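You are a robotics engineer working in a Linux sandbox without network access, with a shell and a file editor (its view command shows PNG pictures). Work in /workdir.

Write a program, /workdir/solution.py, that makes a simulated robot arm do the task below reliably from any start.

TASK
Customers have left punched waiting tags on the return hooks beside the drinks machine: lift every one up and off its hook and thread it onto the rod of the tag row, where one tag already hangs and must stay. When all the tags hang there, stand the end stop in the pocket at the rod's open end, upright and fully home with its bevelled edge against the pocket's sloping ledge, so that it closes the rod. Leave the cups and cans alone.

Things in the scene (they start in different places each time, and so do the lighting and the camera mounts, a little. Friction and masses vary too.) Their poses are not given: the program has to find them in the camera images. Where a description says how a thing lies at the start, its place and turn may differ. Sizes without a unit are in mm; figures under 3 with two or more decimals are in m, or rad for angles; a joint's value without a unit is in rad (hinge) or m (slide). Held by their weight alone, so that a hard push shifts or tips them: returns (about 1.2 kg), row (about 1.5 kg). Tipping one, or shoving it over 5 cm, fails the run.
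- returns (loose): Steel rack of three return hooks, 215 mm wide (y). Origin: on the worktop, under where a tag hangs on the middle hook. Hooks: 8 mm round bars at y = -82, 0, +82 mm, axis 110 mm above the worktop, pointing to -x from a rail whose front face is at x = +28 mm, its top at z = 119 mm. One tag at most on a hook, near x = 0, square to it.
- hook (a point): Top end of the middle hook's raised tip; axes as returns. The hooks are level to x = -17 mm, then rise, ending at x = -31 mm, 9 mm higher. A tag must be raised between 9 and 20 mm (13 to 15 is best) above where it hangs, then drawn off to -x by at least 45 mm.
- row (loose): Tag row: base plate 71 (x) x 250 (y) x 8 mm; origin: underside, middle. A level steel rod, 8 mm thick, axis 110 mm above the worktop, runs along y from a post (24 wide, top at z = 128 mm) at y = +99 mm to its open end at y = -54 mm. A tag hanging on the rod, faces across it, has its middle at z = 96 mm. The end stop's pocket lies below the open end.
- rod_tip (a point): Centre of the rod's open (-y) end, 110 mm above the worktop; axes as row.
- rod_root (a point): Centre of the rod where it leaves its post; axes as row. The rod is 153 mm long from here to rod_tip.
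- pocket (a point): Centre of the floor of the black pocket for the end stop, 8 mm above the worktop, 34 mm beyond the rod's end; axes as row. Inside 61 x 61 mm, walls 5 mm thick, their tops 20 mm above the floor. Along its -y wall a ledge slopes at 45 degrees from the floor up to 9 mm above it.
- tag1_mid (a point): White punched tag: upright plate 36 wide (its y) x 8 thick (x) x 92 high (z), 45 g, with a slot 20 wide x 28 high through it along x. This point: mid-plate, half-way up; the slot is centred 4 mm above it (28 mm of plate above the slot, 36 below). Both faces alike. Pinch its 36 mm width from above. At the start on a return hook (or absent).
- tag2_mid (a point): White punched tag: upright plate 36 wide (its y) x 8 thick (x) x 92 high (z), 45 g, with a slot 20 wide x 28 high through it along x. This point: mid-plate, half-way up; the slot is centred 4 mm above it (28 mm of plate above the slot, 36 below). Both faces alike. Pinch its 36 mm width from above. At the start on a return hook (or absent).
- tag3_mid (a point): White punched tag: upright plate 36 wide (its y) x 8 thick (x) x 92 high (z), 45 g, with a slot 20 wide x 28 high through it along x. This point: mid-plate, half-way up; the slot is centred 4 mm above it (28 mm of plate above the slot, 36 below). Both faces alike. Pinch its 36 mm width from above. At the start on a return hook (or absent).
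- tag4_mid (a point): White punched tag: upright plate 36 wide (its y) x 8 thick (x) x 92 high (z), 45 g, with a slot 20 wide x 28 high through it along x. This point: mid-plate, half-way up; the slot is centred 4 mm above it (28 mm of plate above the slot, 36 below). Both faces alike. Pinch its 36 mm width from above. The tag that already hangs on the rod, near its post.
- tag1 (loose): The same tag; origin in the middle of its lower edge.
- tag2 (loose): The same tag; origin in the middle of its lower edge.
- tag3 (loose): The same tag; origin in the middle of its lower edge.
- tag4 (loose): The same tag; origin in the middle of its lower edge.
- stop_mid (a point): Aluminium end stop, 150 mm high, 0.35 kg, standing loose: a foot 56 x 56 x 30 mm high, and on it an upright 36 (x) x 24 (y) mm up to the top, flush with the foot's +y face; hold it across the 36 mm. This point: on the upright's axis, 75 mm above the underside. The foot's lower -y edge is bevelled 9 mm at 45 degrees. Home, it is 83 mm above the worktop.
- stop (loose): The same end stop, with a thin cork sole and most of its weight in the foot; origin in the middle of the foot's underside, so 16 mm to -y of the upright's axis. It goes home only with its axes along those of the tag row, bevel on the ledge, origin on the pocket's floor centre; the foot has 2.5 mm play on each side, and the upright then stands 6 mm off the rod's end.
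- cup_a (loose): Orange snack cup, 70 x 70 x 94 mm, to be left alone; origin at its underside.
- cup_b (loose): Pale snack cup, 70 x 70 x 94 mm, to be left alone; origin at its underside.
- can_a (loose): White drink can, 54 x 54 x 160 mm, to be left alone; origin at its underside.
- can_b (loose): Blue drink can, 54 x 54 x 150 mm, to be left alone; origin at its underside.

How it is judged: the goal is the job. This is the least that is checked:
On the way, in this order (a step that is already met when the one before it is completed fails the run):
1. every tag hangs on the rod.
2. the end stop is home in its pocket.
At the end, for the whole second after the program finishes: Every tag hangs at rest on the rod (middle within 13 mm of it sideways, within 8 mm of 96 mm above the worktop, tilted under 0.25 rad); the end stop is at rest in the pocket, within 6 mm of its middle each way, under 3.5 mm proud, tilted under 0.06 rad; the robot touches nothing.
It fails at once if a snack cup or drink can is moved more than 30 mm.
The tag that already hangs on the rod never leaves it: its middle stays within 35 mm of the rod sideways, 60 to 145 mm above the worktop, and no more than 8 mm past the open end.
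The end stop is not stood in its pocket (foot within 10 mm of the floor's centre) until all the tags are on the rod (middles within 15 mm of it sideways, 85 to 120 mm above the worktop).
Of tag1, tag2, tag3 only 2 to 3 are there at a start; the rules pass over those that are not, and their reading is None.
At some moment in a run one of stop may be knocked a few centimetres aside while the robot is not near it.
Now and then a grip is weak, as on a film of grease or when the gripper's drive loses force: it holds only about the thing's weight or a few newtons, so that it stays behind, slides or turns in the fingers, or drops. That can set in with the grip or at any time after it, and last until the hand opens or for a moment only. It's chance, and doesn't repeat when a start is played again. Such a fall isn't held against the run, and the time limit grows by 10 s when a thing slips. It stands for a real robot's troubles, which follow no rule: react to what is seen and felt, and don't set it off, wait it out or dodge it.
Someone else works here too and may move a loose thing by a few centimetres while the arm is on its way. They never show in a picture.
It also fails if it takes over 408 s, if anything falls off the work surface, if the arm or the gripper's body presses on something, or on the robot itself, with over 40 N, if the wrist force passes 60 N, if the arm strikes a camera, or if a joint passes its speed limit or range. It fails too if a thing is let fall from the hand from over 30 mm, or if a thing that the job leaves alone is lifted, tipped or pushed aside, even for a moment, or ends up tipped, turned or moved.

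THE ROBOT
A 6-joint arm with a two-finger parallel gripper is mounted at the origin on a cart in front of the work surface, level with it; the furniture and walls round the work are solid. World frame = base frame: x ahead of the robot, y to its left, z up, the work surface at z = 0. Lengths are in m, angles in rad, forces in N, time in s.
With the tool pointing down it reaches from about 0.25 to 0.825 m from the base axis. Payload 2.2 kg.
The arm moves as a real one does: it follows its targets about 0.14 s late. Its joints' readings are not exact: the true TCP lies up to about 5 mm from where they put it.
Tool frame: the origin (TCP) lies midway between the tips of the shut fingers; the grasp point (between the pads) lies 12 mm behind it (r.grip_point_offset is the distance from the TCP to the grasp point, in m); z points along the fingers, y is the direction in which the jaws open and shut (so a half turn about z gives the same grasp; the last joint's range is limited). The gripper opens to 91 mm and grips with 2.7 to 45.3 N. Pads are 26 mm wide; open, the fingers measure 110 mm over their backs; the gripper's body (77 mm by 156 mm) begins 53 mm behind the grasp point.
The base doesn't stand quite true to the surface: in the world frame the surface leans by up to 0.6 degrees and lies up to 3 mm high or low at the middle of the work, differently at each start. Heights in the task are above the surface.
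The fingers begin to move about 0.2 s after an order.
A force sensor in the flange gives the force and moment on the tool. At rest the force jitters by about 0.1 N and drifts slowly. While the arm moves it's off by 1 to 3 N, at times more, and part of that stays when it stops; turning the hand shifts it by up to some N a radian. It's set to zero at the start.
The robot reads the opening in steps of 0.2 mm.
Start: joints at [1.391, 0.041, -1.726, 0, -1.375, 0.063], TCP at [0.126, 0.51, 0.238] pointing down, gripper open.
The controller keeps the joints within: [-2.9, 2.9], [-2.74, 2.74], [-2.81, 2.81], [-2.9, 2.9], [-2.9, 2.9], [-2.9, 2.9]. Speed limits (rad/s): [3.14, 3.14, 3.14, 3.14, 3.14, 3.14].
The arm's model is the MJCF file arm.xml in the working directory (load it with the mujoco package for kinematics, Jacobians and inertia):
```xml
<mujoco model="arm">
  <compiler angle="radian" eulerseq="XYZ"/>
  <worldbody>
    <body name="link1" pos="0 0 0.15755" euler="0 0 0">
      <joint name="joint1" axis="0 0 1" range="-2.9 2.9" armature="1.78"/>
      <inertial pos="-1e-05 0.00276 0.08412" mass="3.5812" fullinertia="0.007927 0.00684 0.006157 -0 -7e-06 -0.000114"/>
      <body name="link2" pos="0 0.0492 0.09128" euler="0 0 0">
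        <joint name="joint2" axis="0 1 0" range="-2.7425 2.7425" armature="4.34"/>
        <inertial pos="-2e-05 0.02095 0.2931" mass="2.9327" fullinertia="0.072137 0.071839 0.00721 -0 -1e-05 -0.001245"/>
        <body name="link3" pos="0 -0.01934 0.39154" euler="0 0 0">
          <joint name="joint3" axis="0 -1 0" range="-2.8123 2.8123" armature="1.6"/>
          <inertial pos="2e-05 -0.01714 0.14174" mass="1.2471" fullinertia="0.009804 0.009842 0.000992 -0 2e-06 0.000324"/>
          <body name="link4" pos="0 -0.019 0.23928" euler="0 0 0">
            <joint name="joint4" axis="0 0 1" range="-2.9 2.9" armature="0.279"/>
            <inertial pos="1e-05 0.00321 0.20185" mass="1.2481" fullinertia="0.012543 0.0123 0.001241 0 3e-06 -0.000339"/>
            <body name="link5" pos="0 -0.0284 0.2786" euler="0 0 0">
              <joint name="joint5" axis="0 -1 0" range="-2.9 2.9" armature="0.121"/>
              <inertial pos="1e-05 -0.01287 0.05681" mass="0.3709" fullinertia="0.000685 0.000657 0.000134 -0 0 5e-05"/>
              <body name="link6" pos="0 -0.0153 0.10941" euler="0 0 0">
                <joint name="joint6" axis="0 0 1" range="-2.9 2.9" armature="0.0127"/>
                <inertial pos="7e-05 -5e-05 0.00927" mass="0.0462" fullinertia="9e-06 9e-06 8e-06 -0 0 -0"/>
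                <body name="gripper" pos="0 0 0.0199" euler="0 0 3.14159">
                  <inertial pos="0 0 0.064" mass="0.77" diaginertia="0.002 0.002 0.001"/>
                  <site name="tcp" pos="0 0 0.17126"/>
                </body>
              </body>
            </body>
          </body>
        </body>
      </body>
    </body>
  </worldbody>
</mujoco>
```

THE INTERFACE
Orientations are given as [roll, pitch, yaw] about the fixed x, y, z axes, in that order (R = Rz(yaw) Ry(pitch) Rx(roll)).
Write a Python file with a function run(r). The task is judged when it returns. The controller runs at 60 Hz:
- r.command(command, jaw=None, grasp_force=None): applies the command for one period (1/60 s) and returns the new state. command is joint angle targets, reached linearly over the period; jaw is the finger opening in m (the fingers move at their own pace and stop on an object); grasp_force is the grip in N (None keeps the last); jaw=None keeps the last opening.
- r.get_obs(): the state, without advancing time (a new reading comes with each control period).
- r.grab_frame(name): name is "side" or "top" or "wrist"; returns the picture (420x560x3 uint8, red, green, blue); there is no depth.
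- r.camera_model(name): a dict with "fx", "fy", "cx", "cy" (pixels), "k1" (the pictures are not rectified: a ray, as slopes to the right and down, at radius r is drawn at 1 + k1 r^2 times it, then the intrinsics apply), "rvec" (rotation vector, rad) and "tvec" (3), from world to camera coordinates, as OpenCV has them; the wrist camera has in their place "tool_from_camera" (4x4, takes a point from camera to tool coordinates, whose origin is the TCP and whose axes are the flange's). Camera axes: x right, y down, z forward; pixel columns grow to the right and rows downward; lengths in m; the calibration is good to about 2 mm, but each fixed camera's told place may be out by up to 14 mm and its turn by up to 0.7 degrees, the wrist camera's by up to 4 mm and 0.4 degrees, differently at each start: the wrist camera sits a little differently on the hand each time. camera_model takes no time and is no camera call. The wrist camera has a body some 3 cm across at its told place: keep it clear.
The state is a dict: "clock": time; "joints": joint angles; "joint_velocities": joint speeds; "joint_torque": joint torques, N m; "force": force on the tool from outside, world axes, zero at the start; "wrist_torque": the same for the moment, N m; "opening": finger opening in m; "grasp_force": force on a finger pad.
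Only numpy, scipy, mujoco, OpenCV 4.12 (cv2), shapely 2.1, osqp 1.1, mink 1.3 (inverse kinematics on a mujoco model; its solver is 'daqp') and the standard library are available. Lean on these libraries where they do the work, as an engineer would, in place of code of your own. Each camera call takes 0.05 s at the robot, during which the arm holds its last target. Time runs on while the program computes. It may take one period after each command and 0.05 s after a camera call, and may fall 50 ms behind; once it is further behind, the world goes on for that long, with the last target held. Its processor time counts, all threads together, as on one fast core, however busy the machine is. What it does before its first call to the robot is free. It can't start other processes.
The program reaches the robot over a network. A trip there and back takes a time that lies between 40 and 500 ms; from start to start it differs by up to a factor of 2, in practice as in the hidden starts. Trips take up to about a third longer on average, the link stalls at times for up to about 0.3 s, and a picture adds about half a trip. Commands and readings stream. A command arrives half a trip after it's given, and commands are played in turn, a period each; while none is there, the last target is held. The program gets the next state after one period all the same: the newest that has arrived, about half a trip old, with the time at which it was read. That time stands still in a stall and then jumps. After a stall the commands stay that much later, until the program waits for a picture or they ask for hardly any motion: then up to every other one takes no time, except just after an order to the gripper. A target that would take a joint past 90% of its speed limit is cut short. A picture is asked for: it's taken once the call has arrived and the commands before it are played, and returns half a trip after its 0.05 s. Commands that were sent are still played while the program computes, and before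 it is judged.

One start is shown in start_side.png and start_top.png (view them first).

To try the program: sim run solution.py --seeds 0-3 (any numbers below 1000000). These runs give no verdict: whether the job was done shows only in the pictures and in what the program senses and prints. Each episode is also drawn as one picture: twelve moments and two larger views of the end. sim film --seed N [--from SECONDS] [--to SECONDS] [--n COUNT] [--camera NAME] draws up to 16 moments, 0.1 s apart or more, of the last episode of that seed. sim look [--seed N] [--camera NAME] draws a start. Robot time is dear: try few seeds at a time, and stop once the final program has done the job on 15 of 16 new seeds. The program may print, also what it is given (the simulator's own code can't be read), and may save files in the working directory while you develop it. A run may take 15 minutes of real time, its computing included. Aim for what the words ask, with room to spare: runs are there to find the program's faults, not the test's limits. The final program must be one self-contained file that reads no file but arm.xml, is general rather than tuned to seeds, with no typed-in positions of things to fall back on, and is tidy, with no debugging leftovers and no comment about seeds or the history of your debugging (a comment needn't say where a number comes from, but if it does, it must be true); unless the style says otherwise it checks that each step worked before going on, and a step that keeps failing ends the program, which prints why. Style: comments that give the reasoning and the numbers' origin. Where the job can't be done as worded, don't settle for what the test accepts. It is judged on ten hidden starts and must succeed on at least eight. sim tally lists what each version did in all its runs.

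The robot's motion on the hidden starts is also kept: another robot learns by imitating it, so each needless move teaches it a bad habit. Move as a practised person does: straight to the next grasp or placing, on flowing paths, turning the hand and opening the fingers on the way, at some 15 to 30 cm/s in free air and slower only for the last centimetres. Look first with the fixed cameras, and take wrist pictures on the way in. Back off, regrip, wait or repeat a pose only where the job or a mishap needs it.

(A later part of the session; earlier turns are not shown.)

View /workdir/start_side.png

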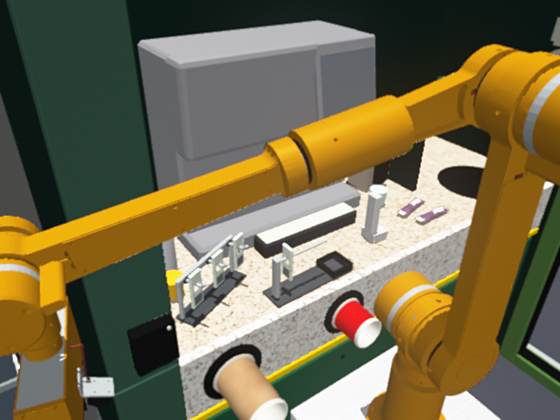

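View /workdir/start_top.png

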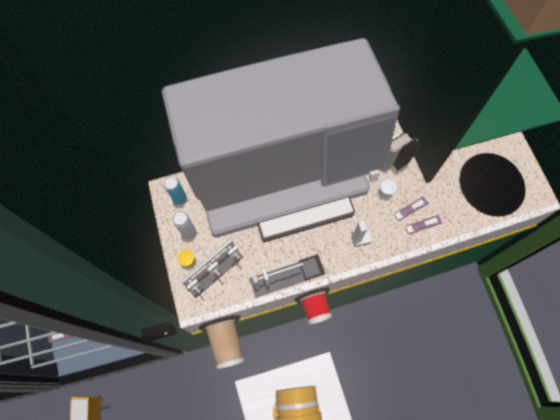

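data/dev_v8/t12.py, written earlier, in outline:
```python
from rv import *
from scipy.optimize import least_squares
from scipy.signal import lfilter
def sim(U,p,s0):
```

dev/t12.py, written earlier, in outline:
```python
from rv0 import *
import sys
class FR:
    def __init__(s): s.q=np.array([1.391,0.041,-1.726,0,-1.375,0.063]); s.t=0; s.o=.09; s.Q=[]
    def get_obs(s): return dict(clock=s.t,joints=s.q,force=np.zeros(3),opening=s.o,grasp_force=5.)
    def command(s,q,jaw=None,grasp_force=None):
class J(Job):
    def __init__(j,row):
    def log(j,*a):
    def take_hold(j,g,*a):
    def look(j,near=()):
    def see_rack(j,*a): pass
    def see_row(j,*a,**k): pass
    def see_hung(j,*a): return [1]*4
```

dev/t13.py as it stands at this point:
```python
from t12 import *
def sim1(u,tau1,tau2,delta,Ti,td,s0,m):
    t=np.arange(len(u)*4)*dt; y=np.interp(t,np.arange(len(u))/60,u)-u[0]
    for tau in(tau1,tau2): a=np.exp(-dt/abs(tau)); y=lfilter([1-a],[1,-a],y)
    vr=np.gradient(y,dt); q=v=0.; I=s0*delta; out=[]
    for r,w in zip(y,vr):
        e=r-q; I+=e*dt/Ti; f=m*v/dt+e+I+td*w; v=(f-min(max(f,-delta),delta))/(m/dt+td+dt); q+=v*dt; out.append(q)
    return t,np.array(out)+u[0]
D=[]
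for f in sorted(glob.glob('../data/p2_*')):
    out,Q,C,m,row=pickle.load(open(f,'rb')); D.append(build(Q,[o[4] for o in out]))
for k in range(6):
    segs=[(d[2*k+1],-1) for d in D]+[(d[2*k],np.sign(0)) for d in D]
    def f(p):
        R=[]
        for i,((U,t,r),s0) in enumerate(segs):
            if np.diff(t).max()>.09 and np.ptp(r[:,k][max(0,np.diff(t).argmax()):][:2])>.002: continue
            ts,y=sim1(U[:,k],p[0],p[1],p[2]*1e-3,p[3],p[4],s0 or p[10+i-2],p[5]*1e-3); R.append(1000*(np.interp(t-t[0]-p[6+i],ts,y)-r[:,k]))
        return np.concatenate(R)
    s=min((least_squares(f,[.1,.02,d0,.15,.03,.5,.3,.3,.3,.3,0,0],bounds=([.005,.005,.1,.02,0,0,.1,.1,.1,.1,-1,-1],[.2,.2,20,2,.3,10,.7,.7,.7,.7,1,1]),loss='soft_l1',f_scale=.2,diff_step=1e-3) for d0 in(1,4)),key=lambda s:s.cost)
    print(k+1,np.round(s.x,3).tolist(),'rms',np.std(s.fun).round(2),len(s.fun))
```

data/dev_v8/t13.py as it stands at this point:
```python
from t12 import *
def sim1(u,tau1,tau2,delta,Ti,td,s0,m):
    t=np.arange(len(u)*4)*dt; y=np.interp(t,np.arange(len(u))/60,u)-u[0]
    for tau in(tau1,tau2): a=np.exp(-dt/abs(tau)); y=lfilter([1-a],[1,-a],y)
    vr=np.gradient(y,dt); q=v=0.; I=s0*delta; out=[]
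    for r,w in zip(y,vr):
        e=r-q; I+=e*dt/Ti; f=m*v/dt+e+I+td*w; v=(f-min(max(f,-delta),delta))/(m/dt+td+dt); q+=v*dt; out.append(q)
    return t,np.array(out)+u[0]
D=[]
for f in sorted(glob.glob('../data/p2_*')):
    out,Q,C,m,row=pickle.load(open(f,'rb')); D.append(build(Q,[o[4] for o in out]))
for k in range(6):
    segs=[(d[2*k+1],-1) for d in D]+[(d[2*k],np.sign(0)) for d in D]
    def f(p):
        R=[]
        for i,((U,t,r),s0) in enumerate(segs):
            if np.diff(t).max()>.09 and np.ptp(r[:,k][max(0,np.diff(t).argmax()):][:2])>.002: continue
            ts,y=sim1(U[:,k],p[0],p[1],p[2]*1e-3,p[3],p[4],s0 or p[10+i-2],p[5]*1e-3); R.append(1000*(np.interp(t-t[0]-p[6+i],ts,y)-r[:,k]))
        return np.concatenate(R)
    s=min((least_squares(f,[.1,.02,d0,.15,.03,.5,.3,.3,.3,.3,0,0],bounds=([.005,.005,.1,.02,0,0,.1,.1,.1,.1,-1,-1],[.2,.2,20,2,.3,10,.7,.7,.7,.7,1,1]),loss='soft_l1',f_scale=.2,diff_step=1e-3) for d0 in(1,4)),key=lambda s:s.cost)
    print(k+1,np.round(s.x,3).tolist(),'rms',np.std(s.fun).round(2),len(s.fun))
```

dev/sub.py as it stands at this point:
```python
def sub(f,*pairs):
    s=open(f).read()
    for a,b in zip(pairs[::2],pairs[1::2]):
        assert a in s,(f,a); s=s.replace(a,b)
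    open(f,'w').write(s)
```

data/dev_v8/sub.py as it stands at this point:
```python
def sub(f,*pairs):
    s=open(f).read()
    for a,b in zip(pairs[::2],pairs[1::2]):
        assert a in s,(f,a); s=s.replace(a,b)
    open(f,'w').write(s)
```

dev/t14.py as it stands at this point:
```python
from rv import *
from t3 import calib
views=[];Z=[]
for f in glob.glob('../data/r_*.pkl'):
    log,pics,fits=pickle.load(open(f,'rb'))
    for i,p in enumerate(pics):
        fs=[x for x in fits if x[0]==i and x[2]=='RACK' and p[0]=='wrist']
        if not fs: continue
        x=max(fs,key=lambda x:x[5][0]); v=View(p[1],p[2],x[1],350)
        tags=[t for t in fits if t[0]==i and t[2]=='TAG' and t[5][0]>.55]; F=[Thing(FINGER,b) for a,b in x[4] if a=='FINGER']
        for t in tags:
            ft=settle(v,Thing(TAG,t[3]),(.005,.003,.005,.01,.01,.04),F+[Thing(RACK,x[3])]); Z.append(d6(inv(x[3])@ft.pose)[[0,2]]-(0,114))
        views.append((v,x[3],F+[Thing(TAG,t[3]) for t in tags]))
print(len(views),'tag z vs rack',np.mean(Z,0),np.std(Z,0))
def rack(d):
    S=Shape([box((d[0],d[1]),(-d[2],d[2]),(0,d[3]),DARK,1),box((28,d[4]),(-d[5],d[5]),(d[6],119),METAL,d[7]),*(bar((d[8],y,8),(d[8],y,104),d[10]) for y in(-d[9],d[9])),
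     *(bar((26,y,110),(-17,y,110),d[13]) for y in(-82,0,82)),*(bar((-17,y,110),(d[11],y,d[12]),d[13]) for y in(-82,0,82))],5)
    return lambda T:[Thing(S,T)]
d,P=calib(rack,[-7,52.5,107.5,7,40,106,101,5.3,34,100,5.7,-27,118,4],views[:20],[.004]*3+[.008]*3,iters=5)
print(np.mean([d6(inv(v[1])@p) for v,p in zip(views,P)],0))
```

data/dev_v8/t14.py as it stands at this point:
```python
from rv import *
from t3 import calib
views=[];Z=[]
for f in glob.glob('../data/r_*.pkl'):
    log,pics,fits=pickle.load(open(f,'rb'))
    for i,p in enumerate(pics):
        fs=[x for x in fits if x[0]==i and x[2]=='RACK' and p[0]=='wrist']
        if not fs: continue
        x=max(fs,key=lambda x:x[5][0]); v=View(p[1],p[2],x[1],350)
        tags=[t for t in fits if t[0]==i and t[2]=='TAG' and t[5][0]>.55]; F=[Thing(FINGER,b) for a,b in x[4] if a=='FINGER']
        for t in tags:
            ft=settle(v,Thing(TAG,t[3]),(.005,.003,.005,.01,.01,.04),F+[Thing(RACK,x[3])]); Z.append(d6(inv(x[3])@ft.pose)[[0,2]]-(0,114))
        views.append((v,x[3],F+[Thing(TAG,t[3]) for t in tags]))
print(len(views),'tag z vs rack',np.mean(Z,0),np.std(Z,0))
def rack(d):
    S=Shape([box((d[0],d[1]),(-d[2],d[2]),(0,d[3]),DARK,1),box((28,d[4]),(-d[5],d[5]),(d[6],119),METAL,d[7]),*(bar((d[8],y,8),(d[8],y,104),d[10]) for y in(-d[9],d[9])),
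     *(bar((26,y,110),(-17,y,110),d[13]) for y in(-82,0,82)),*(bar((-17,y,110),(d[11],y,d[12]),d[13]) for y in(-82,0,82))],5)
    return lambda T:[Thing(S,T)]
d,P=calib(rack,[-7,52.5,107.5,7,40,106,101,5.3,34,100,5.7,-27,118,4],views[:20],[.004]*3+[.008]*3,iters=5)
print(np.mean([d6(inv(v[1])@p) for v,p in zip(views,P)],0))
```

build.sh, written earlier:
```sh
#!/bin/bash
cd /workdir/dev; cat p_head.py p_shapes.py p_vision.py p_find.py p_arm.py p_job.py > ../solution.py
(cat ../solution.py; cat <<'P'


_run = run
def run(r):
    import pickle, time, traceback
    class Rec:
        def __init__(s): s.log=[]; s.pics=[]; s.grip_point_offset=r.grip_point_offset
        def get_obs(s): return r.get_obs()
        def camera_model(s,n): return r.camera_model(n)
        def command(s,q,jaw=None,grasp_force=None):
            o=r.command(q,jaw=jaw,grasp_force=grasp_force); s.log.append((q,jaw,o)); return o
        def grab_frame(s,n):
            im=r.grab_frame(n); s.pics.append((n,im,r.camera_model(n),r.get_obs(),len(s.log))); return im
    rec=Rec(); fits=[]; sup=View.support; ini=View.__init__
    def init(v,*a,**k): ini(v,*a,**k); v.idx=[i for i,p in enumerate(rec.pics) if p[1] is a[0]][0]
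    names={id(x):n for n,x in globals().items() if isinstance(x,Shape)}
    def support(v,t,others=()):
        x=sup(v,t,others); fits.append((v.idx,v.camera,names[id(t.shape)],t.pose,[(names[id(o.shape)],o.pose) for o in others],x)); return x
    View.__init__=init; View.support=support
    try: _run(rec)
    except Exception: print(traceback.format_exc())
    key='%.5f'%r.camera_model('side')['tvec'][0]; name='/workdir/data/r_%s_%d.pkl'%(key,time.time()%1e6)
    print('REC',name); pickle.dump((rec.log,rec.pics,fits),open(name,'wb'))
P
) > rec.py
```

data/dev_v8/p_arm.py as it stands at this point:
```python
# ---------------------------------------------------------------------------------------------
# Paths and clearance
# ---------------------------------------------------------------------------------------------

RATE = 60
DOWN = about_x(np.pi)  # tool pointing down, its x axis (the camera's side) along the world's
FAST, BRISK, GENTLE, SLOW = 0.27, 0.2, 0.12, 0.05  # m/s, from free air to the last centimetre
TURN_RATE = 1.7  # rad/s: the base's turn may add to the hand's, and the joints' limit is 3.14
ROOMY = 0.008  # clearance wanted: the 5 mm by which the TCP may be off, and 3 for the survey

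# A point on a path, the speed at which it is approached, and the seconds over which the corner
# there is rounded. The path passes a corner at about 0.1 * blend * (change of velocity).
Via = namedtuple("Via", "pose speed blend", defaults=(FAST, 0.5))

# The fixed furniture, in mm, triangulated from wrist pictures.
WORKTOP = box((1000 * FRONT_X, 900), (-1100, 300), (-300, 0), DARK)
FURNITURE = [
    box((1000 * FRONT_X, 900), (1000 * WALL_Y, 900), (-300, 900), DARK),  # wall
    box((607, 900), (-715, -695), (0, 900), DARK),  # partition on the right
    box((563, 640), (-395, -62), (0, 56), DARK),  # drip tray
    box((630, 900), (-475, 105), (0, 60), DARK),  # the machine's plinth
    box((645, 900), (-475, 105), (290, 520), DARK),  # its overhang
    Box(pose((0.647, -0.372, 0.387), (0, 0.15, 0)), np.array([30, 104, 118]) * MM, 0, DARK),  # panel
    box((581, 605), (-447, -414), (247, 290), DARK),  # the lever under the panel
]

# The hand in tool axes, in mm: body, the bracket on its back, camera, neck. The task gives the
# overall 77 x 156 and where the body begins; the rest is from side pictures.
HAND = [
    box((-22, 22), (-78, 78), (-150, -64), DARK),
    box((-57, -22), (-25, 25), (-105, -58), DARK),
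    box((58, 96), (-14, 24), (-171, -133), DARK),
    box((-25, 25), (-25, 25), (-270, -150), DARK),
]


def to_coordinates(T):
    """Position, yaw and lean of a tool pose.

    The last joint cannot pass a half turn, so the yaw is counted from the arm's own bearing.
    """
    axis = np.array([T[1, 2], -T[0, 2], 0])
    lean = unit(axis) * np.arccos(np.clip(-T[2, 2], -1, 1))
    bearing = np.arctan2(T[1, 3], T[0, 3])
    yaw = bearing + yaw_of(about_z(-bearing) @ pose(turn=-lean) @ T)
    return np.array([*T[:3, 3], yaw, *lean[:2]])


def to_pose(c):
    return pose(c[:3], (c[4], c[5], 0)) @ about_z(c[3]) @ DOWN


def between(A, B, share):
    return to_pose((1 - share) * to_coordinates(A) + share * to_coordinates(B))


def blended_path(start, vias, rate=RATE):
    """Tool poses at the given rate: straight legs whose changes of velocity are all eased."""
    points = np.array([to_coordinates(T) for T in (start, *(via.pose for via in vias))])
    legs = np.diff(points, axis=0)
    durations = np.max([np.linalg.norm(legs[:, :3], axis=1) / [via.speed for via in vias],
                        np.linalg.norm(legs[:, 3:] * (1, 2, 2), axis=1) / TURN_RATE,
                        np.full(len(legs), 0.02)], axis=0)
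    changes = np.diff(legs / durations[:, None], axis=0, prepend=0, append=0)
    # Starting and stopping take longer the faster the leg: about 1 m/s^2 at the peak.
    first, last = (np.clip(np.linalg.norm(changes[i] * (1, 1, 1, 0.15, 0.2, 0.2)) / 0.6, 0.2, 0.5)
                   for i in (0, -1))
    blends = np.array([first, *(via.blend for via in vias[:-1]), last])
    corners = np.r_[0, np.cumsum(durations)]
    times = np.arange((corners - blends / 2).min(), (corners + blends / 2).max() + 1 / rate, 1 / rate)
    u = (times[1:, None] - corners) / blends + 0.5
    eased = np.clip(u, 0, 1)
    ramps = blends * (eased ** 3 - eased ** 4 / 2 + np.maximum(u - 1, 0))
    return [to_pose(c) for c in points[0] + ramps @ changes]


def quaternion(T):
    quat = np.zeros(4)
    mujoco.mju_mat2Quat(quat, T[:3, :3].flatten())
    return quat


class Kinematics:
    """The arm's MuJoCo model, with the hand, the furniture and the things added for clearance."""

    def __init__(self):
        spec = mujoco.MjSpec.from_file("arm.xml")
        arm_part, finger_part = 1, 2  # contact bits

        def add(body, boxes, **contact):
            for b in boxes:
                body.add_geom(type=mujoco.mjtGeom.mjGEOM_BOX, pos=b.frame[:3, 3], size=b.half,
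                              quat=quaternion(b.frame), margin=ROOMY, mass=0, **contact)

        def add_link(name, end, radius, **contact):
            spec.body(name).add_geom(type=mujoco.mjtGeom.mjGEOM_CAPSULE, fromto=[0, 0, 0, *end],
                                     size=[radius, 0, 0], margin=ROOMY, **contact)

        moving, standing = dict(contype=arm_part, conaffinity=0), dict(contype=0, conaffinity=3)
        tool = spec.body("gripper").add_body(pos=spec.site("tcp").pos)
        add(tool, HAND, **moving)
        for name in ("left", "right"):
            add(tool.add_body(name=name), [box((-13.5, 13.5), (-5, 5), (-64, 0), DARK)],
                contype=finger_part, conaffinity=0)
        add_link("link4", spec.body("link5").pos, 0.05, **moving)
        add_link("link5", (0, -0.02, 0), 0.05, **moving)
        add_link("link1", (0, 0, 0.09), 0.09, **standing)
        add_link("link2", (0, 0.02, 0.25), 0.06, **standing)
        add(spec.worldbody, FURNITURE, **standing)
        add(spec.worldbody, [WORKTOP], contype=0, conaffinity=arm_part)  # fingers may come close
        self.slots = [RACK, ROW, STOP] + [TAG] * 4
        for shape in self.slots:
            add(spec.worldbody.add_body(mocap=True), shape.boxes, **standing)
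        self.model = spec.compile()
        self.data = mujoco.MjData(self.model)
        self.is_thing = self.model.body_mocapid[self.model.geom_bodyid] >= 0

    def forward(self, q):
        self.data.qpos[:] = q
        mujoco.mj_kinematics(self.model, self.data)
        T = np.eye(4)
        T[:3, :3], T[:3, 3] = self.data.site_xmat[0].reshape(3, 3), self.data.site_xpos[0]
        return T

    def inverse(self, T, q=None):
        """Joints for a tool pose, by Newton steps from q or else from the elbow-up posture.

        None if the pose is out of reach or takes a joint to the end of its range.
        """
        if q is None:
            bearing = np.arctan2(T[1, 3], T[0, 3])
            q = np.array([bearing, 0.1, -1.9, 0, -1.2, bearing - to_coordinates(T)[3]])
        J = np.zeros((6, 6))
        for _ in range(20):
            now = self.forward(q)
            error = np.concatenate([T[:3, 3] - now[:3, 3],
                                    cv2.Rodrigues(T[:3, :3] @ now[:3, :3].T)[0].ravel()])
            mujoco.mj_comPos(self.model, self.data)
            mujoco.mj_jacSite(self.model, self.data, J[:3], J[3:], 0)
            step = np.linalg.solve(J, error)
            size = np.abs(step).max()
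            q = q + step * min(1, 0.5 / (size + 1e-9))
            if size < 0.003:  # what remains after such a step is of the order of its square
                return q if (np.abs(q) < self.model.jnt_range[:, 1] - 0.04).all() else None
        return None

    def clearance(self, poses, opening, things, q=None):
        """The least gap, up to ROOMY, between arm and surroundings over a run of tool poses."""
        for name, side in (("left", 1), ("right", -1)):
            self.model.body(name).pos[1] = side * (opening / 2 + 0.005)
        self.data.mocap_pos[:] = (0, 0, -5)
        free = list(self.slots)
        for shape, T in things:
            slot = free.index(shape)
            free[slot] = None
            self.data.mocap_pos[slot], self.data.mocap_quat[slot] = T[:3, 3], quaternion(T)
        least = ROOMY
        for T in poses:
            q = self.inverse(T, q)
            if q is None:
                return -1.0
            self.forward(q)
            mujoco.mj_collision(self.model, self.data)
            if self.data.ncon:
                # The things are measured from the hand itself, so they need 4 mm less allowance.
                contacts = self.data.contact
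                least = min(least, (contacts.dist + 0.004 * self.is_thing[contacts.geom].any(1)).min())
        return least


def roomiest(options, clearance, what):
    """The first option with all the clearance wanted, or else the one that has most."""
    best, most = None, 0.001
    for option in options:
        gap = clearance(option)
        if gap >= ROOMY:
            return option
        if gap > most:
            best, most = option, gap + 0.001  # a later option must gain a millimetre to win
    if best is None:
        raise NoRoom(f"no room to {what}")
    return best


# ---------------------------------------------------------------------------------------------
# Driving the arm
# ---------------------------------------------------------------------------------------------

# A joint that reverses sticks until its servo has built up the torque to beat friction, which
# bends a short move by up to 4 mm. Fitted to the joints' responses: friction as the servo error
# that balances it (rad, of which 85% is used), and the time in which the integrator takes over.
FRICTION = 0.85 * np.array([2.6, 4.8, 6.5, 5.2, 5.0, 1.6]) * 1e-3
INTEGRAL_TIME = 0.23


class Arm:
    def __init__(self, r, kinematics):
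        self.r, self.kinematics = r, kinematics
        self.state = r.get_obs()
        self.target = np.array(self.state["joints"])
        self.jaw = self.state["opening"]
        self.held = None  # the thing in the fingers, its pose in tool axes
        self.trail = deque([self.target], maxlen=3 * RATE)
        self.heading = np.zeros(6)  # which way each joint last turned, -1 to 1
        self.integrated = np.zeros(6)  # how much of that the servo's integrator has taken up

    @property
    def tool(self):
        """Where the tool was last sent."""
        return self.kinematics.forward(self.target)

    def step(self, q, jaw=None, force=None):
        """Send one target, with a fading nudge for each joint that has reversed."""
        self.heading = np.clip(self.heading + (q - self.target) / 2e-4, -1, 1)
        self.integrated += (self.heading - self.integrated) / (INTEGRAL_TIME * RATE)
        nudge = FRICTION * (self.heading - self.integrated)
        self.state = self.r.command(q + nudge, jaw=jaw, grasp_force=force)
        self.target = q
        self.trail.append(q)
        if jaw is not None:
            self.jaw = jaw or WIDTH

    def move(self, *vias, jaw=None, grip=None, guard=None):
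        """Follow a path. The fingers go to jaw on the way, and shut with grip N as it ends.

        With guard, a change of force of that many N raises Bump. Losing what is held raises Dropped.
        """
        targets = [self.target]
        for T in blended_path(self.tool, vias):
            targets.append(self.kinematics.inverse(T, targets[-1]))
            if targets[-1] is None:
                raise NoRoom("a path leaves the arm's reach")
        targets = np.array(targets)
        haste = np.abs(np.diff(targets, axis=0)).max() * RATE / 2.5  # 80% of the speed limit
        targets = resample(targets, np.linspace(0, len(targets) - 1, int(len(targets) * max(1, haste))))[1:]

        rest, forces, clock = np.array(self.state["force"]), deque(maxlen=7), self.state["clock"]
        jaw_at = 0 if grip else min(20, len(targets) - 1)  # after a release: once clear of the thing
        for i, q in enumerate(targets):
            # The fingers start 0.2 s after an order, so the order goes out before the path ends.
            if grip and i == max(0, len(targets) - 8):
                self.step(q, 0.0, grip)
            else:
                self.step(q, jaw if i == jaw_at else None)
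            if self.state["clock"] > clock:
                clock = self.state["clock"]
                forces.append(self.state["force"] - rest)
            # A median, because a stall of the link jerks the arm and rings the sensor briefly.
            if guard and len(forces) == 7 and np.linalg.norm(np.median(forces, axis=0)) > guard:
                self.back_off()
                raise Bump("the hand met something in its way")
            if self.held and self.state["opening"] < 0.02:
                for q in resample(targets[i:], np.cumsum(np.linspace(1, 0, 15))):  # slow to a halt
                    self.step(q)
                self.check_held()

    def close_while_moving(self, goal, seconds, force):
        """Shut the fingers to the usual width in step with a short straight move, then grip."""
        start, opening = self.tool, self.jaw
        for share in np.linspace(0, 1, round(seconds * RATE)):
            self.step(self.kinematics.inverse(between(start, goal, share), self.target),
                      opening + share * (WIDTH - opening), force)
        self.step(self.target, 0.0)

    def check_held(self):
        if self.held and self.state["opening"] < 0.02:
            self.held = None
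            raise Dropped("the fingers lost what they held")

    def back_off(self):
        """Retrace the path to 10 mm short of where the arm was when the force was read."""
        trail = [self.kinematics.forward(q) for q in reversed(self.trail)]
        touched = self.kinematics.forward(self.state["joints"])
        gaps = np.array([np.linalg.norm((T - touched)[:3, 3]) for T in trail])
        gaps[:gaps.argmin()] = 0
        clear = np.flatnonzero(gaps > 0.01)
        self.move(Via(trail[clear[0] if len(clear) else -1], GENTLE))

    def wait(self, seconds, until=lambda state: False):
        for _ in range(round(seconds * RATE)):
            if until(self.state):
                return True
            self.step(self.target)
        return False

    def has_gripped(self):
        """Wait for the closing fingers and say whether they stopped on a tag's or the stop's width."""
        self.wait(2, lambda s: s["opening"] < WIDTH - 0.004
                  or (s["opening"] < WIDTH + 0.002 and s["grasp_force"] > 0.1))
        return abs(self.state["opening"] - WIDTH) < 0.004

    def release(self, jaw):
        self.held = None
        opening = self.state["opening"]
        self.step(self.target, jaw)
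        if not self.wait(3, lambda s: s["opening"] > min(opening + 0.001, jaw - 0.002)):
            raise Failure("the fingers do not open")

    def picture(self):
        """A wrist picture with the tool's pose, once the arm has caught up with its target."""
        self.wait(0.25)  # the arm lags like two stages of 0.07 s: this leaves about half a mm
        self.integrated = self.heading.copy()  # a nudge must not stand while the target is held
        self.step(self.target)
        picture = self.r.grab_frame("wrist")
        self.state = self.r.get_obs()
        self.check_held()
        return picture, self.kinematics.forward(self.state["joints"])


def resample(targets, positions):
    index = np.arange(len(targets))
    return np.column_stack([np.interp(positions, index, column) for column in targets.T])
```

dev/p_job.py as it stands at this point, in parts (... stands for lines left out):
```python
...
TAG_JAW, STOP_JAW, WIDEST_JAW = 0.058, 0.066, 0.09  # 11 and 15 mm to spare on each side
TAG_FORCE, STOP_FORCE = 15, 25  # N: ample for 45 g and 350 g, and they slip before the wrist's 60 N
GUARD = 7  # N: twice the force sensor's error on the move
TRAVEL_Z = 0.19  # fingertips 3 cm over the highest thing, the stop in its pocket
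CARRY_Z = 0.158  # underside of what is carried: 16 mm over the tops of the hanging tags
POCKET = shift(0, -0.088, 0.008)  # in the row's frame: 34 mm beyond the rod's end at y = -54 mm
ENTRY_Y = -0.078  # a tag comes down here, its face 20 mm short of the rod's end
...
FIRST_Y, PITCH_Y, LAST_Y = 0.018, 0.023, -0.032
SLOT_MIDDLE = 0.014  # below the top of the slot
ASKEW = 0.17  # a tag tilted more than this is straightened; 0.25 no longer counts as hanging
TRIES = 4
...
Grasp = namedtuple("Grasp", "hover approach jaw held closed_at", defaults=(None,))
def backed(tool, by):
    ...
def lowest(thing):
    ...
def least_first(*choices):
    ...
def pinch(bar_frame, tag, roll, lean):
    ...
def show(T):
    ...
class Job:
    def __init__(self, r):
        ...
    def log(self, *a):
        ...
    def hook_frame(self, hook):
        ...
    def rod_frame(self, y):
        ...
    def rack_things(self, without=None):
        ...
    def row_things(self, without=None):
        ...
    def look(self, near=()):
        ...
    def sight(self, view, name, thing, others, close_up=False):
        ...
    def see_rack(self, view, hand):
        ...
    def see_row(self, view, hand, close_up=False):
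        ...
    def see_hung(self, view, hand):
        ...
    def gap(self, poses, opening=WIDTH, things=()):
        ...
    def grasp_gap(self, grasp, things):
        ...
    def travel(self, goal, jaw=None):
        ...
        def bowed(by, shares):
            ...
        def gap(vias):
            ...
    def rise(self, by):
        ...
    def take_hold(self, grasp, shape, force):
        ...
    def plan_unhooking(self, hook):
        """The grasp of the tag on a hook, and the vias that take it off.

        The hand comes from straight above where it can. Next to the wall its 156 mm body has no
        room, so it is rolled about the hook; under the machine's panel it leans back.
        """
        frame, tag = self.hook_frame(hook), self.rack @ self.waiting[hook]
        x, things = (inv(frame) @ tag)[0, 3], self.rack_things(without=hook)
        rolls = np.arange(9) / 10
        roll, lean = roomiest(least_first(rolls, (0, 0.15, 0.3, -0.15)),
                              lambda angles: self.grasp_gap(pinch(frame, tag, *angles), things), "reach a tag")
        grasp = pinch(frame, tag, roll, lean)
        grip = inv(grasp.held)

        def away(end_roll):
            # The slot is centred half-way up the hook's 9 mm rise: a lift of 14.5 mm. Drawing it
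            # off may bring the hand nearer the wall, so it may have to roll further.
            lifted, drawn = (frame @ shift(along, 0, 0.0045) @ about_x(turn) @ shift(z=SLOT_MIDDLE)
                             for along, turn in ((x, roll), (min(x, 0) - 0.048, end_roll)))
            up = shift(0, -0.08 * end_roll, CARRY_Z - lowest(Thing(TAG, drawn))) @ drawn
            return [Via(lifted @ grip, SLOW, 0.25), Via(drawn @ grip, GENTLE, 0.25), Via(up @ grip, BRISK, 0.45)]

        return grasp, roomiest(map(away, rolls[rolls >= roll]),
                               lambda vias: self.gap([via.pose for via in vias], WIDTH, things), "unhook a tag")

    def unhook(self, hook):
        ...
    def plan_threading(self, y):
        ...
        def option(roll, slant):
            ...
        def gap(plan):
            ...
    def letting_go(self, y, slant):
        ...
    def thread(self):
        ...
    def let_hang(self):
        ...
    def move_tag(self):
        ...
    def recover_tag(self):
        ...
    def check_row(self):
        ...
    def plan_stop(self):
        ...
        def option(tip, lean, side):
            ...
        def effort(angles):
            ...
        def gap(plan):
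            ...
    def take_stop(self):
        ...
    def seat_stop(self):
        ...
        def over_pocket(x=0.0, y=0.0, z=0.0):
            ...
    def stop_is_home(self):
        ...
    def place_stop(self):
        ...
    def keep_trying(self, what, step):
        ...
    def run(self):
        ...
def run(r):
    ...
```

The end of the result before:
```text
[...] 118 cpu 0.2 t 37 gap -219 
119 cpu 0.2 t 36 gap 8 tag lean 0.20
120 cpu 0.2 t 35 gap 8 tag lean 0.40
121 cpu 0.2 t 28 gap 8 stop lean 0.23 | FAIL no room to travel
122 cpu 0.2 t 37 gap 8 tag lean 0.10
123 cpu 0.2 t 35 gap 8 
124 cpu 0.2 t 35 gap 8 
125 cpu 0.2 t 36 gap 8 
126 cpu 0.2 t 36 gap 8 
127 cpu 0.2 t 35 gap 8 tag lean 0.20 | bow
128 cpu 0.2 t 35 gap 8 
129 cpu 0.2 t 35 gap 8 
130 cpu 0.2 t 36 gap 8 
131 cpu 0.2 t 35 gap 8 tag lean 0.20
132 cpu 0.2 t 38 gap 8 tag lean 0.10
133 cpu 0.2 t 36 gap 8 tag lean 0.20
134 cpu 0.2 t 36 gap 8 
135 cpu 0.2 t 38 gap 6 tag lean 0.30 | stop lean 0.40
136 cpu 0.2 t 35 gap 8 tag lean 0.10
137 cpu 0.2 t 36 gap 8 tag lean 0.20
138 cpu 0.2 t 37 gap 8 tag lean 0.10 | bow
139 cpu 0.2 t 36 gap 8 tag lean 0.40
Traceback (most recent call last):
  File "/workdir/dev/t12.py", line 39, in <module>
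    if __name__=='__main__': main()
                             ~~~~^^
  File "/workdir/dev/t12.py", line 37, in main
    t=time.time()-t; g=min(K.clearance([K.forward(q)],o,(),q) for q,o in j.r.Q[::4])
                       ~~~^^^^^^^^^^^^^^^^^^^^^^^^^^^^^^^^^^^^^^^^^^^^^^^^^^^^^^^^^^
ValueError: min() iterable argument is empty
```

```bash
cd /workdir/dev; cat > t13.py <<'E'
from t12 import *
S.find_standing=lambda v,t,*a,**k:Fit(t.pose,1); S.settle=lambda v,t,*a,**k:Fit(t.pose,1); S.print=lambda *a:None
def worst():
    c=K.data.contact; i=c.dist.argmin(); return [(K.model.body(K.model.geom_bodyid[g]).name,int(g),int(K.model.geom_type[g])) for g in c.geom[i]],round(c.dist[i]*1000)
for s in map(int,sys.argv[1:]):
    row=R[s-100]; j=J(row); print(s,row[[1,2,3,5,6,7,9,10,11]])
    try: j.run()
    except Failure as e: print(e)
    for k,(q,o) in enumerate(j.r.Q[::2]):
        if K.clearance([K.forward(q)],o,(),q)<.004: print(' ',k,worst())
E
python3 t13.py 105 107 111 117 118 140
```

```text
105 [ 471.5   139.58  231.49  440.75 -139.22   -6.2   498.46 -448.48 -355.44]
  828 ([('world', 6, 6), ('', 12, 6)], -188)
  829 ([('world', 6, 6), ('', 12, 6)], -184)
  886 ([('world', 6, 6), ('', 12, 6)], 3)
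  887 ([('world', 6, 6), ('', 12, 6)], 3)
  888 ([('world', 6, 6), ('', 12, 6)], 3)
  889 ([('world', 6, 6), ('', 12, 6)], 3)
  890 ([('world', 6, 6), ('', 12, 6)], 2)
  891 ([('world', 6, 6), ('', 12, 6)], 2)
  892 ([('world', 6, 6), ('', 12, 6)], 2)
  893 ([('world', 6, 6), ('', 12, 6)], -176)
107 [ 497.33  102.07  -60.4   491.53 -176.86  177.88  429.09 -373.56 2002.81]
  712 ([('world', 5, 6), ('', 12, 6)], -185)
111 [ 456.42  135.73  306.67  511.81 -180.64  173.22  490.62 -457.35 -453.76]
  216 ([('world', 5, 6), ('', 12, 6)], -42)
  217 ([('world', 5, 6), ('', 12, 6)], -48)
  218 ([('world', 5, 6), ('', 12, 6)], -53)
  219 ([('world', 5, 6), ('', 12, 6)], -59)
  220 ([('world', 5, 6), ('', 12, 6)], -64)
  221 ([('world', 5, 6), ('', 12, 6)], -68)
  222 ([('world', 5, 6), ('', 12, 6)], -72)
  223 ([('world', 5, 6), ('', 12, 6)], -75)
  464 ([('world', 5, 6), ('', 12, 6)], -42)
  465 ([('world', 5, 6), ('', 12, 6)], -45)
  466 ([('world', 5, 6), ('', 12, 6)], -50)
  467 ([('world', 5, 6), ('', 12, 6)], -56)
  468 ([('world', 5, 6), ('', 12, 6)], -61)
  469 ([('world', 5, 6), ('', 12, 6)], -66)
  470 ([('world', 5, 6), ('', 12, 6)], -70)
  471 ([('world', 5, 6), ('', 12, 6)], -73)
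  472 ([('world', 5, 6), ('', 12, 6)], -76)
  752 ([('world', 5, 6), ('', 12, 6)], -43)
  753 ([('world', 5, 6), ('', 12, 6)], -45)
  754 ([('world', 5, 6), ('', 12, 6)], -50)
  755 ([('world', 5, 6), ('', 12, 6)], -56)
  757 ([('world', 5, 6), ('', 12, 6)], -66)
  758 ([('world', 5, 6), ('', 12, 6)], -70)
  759 ([('world', 5, 6), ('', 12, 6)], -74)
  760 ([('world', 5, 6), ('', 12, 6)], -77)
  1007 ([('world', 5, 6), ('', 12, 6)], 2)
117 [ 497.24   34.12 -367.61  430.41 -261.17  -47.23  520.8  -459.77 1857.28]
  880 ([('world', 6, 6), ('', 14, 6)], -57)
118 [ 466.5  -187.34 -391.19  481.42  141.16  154.45  496.44 -442.5   508.24]
  863 ([('world', 6, 6), ('', 12, 6)], -202)
  926 ([('world', 6, 6), ('', 12, 6)], -203)
  927 ([('world', 6, 6), ('', 12, 6)], -219)
  928 ([('world', 6, 6), ('', 12, 6)], -219)
140 [ 530.57   79.07  179.24  436.59  -46.05 -127.79  441.92 -316.12 2237.47]
no room to unhook a tag
```

```bash
cd /workdir/dev; python3 - <<'E'
from sub import sub
sub('p_arm.py','''            for b in boxes:
                body.add_geom(type=mujoco.mjtGeom.mjGEOM_BOX, pos=b.frame[:3, 3], size=b.half,
                              quat=quaternion(b.frame), margin=ROOMY, mass=0, **contact)
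''','''            # As meshes: with a margin, MuJoCo's box-against-box test reports false overlaps.
            for b in boxes:
                corners = apply(b.frame, grid(*[(-1, 1)] * 3) * b.half)
                mesh = spec.add_mesh(name=f"box{len(spec.meshes)}", uservert=corners.ravel())
                body.add_geom(type=mujoco.mjtGeom.mjGEOM_MESH, meshname=mesh.name, margin=ROOMY,
                              mass=0, **contact)
''')
sub('p_job.py','''        rolls = np.arange(9) / 10
        roll, lean = roomiest(least_first(rolls, (0, 0.15, 0.3, -0.15)),
                              lambda angles: self.grasp_gap(pinch(frame, tag, *angles), things), "reach a tag")
        grasp = pinch(frame, tag, roll, lean)
        grip = inv(grasp.held)

        def away(end_roll):
            # The slot is centred half-way up the hook's 9 mm rise: a lift of 14.5 mm. Drawing it
            # off may bring the hand nearer the wall, so it may have to roll further.
            lifted, drawn = (frame @ shift(along, 0, 0.0045) @ about_x(turn) @ shift(z=SLOT_MIDDLE)
                             for along, turn in ((x, roll), (min(x, 0) - 0.048, end_roll)))
            up = shift(0, -0.08 * end_roll, CARRY_Z - lowest(Thing(TAG, drawn))) @ drawn
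            return [Via(lifted @ grip, SLOW, 0.25), Via(drawn @ grip, GENTLE, 0.25), Via(up @ grip, BRISK, 0.45)]

        return grasp, roomiest(map(away, rolls[rolls >= roll]),
                               lambda vias: self.gap([via.pose for via in vias], WIDTH, things), "unhook a tag")
''','''
        def option(roll, lean, further):
            grasp = pinch(frame, tag, roll, lean)
            grip = inv(grasp.held)
            # The slot is centred half-way up the hook's 9 mm rise: a lift of 14.5 mm. Drawing it
            # off may bring the hand nearer the wall, so it may have to roll further.
            lifted, drawn = (frame @ shift(along, 0, 0.0045) @ about_x(turn) @ shift(z=SLOT_MIDDLE)
                             for along, turn in ((x, roll), (min(x, 0) - 0.048, roll + further)))
            up = shift(0, -0.08 * (roll + further), CARRY_Z - lowest(Thing(TAG, drawn))) @ drawn
            return grasp, [Via(lifted @ grip, SLOW, 0.25), Via(drawn @ grip, GENTLE, 0.25),
                           Via(up @ grip, BRISK, 0.45)]

        def gap(plan):
            grasp, away = plan
            return min(self.grasp_gap(grasp, things), self.gap([via.pose for via in away], WIDTH, things))

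        angles = least_first(np.arange(8) / 10, (0, 0.15, 0.3, -0.15), (0, 0.1, 0.2))
        return roomiest((option(*a) for a in angles), gap, "unhook a tag")
''')
E
./build.sh; python3 t12.py; cat > t14.py <<'E'
from t12 import *
rng=np.random.default_rng(0); m,d=K.model,K.data; err=[]
mov=[g for g in range(m.ngeom) if m.geom_contype[g]]; st=[g for g in range(m.ngeom) if m.geom_conaffinity[g] and not K.is_thing[g]]
for i in range(6000):
    T=to_pose(np.r_[rng.uniform([.4,-.5,.1],[.58,.25,.26]),rng.uniform(-2,2),rng.normal(0,.15,2)])
    g=K.clearance([T],.05,())
    if g==-1: continue
    e=min([ROOMY]+[mujoco.mj_geomDistance(m,d,a,b,.02,None) for a in mov for b in st if m.geom_contype[a]&m.geom_conaffinity[b]])
    if e>-.01: err.append((e,g))
err=np.array(err); print(len(err),(err[:,0]<ROOMY).sum(),np.abs(err[:,0]-err[:,1]).max(), err[np.abs(err[:,0]-err[:,1])>.001][:10])
E
python3 t14.py
```

```text
100 cpu 0.2 t 37 gap 8 
101 cpu 0.2 t 35 gap 8 slant-0.05
102 cpu 0.3 t 37 gap 8 tag lean 0.50
103 cpu 0.2 t 35 gap 8 
104 cpu 0.2 t 36 gap 8 tag lean 0.10 | stop lean 0.20
105 cpu 0.2 t 35 gap 2 tag lean 0.30 | stop lean 0.20 | bow
106 cpu 0.2 t 37 gap 8 
107 cpu 0.2 t 35 gap 8 tag lean 0.10
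108 cpu 0.2 t 33 gap 8 tag lean 0.30
109 cpu 0.2 t 37 gap 8 stop lean 0.20
110 cpu 0.2 t 30 gap 8 stop lean 0.40 | FAIL no room to travel
111 cpu 0.2 t 37 gap 5 tag lean 0.20 | bow | stop lean 0.23
112 cpu 0.2 t 35 gap 8 tag lean 0.30
113 cpu 0.2 t 33 gap 8 
114 cpu 0.2 t 35 gap 8 
115 cpu 0.2 t 34 gap 8 
116 cpu 0.2 t 35 gap 8 tag lean 0.10
117 cpu 0.2 t 35 gap 8 stop lean 0.23
118 cpu 0.2 t 37 gap 8 
119 cpu 0.2 t 35 gap 8 tag lean 0.30
120 cpu 0.2 t 35 gap 8 tag lean 0.40
121 cpu 0.2 t 28 gap 8 stop lean 0.23 | FAIL no room to travel
122 cpu 0.2 t 37 gap 8 tag lean 0.10
123 cpu 0.2 t 35 gap 8 
124 cpu 0.2 t 35 gap 8 
125 cpu 0.2 t 36 gap 8 
126 cpu 0.2 t 36 gap 8 
127 cpu 0.2 t 35 gap 8 tag lean 0.20
128 cpu 0.2 t 35 gap 8 
129 cpu 0.2 t 35 gap 8 
130 cpu 0.2 t 36 gap 8 
131 cpu 0.2 t 35 gap 8 tag lean 0.20
132 cpu 0.2 t 38 gap 8 tag lean 0.10
133 cpu 0.2 t 36 gap 8 tag lean 0.20
134 cpu 0.2 t 36 gap 8 
135 cpu 0.2 t 38 gap 6 tag lean 0.30 | stop lean 0.40
136 cpu 0.2 t 35 gap 8 tag lean 0.10
137 cpu 0.2 t 36 gap 8 tag lean 0.20
138 cpu 0.2 t 37 gap 8 tag lean 0.10 | bow
139 cpu 0.2 t 36 gap 8 tag lean 0.40
140 cpu 0.2 t 33 gap 8 tag lean 0.15
141 cpu 0.2 t 35 gap 8 stop lean 0.20
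142 cpu 0.2 t 35 gap 8 
143 cpu 0.2 t 35 gap 8 tag lean 0.30
144 cpu 0.2 t 36 gap 8 
145 cpu 0.2 t 35 gap 8 
146 cpu 0.3 t 35 gap 7 tag lean 0.50 | stop lean 0.40
147 cpu 0.2 t 36 gap 8 
4665 699 0.008 [[0.   0.01]
 [0.   0.01]
 [0.   0.01]
 [0.   0.01]
 [0.   0.  ]
 [0.   0.01]
 [0.   0.01]
 [0.   0.01]
 [0.   0.01]
 [0.   0.  ]]
```

```bash
cd /workdir/dev; cat >> t14.py <<'E'
k=(err[:,0]!=0)&(np.abs(err[:,0]-err[:,1])>.0005); print(k.sum(),err[k]*1000)
E
python3 t14.py | tail -12; cat > t15.py <<'E'
from t12 import *
S.find_standing=lambda v,t,*a,**k:Fit(t.pose,1); S.settle=lambda v,t,*a,**k:Fit(t.pose,1); S.print=lambda *a:None
def worst():
    c=K.data.contact; i=c.dist.argmin(); return [(K.model.body(K.model.geom_bodyid[g]).name,int(g)) for g in c.geom[i]],round(c.dist[i]*1000)
for s in map(int,sys.argv[1:]):
    row=R[s-100]; j=J(row); print(s,row[[1,2,3,5,6,7,9,10,11]])
    try: j.run()
    except Failure as e: print(e)
    else: j=J(row); j.seat_stop=lambda:None; j.run()
    print(to_coordinates(j.arm.tool), to_coordinates(j.row@POCKET@inv(j.arm.held.pose)))
    for dz in np.arange(0,.15,.02):
        g=K.clearance([shift(z=dz)@j.arm.tool],.036,()); print('  ',dz,g, worst() if g<ROOMY and g>-1 else '')
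E
python3 t15.py 110 121 105 111
```

```text
4665 699 0.008 [[0.   0.01]
 [0.   0.01]
 [0.   0.01]
 [0.   0.01]
 [0.   0.  ]
 [0.   0.01]
 [0.   0.01]
 [0.   0.01]
 [0.   0.01]
 [0.   0.  ]]
0 []
110 [ 451.28 -216.97 -208.1   459.53  123.47   59.72  502.48 -408.5  3133.14]
no room to travel
[ 0.5  -0.43  0.11  1.56 -0.4   0.  ] [ 0.46  0.06  0.12 -1.51  0.4   0.02]
   0.0 0.008 
   0.02 0.008 
   0.04 0.0007110098454684733 ([('world', 6), ('', 12)], 1)
   0.06 0.0005630807386414506 ([('world', 6), ('', 12)], 1)
   0.08 0.0005634202123720906 ([('world', 6), ('', 12)], 1)
   0.1 0.0005629476646913795 ([('world', 6), ('', 12)], 1)
   0.12 0.0014743053886123007 ([('world', 6), ('', 12)], 1)
   0.14 0.008 
121 [ 514.16   61.9  -275.03  458.91 -197.97  -61.9   520.57 -444.97 -303.65]
no room to travel
[ 0.51 -0.42  0.11  1.28  0.16 -0.17] [ 0.45 -0.27  0.12  1.51  0.2  -0.01]
   0.0 0.008 
   0.02 0.005090203197719948 ([('world', 6), ('', 12)], 5)
   0.04 0.0016214298460185093 ([('world', 6), ('', 12)], 2)
   0.06 -0.001847378516559188 ([('world', 6), ('', 12)], -2)
   0.08 -0.0019037322887148628 ([('world', 6), ('', 12)], -2)
   0.1 -0.0019037248018670301 ([('world', 6), ('', 12)], -2)
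   0.12 0.008 
   0.14 0.008 
105 [ 471.5   139.58  231.49  440.75 -139.22   -6.2   498.46 -448.48 -355.44]
[ 0.51 -0.43  0.11  1.22  0.19 -0.07] [ 0.44 -0.21  0.12  1.56  0.2  -0.  ]
   0.0 0.008 
   0.02 0.008 
   0.04 0.008 
   0.06 0.0045478176665296865 ([('world', 6), ('', 12)], 5)
   0.08 0.0022874857072327018 ([('world', 6), ('', 12)], 2)
   0.1 0.0022874631861656627 ([('world', 6), ('', 12)], 2)
   0.12 0.005859248327450736 ([('world', 6), ('', 12)], 6)
   0.14 0.008 
111 [ 456.42  135.73  306.67  511.81 -180.64  173.22  490.62 -457.35 -453.76]
[ 0.48 -0.44  0.11 -2.04 -0.23 -0.02] [ 0.52 -0.25  0.12 -1.4  -0.2  -0.03]
   0.0 0.008 
   0.02 0.008 
   0.04 0.008 
   0.06 0.008 
   0.08 0.008 
   0.1 0.008 
   0.12 0.008 
   0.14 0.008
```

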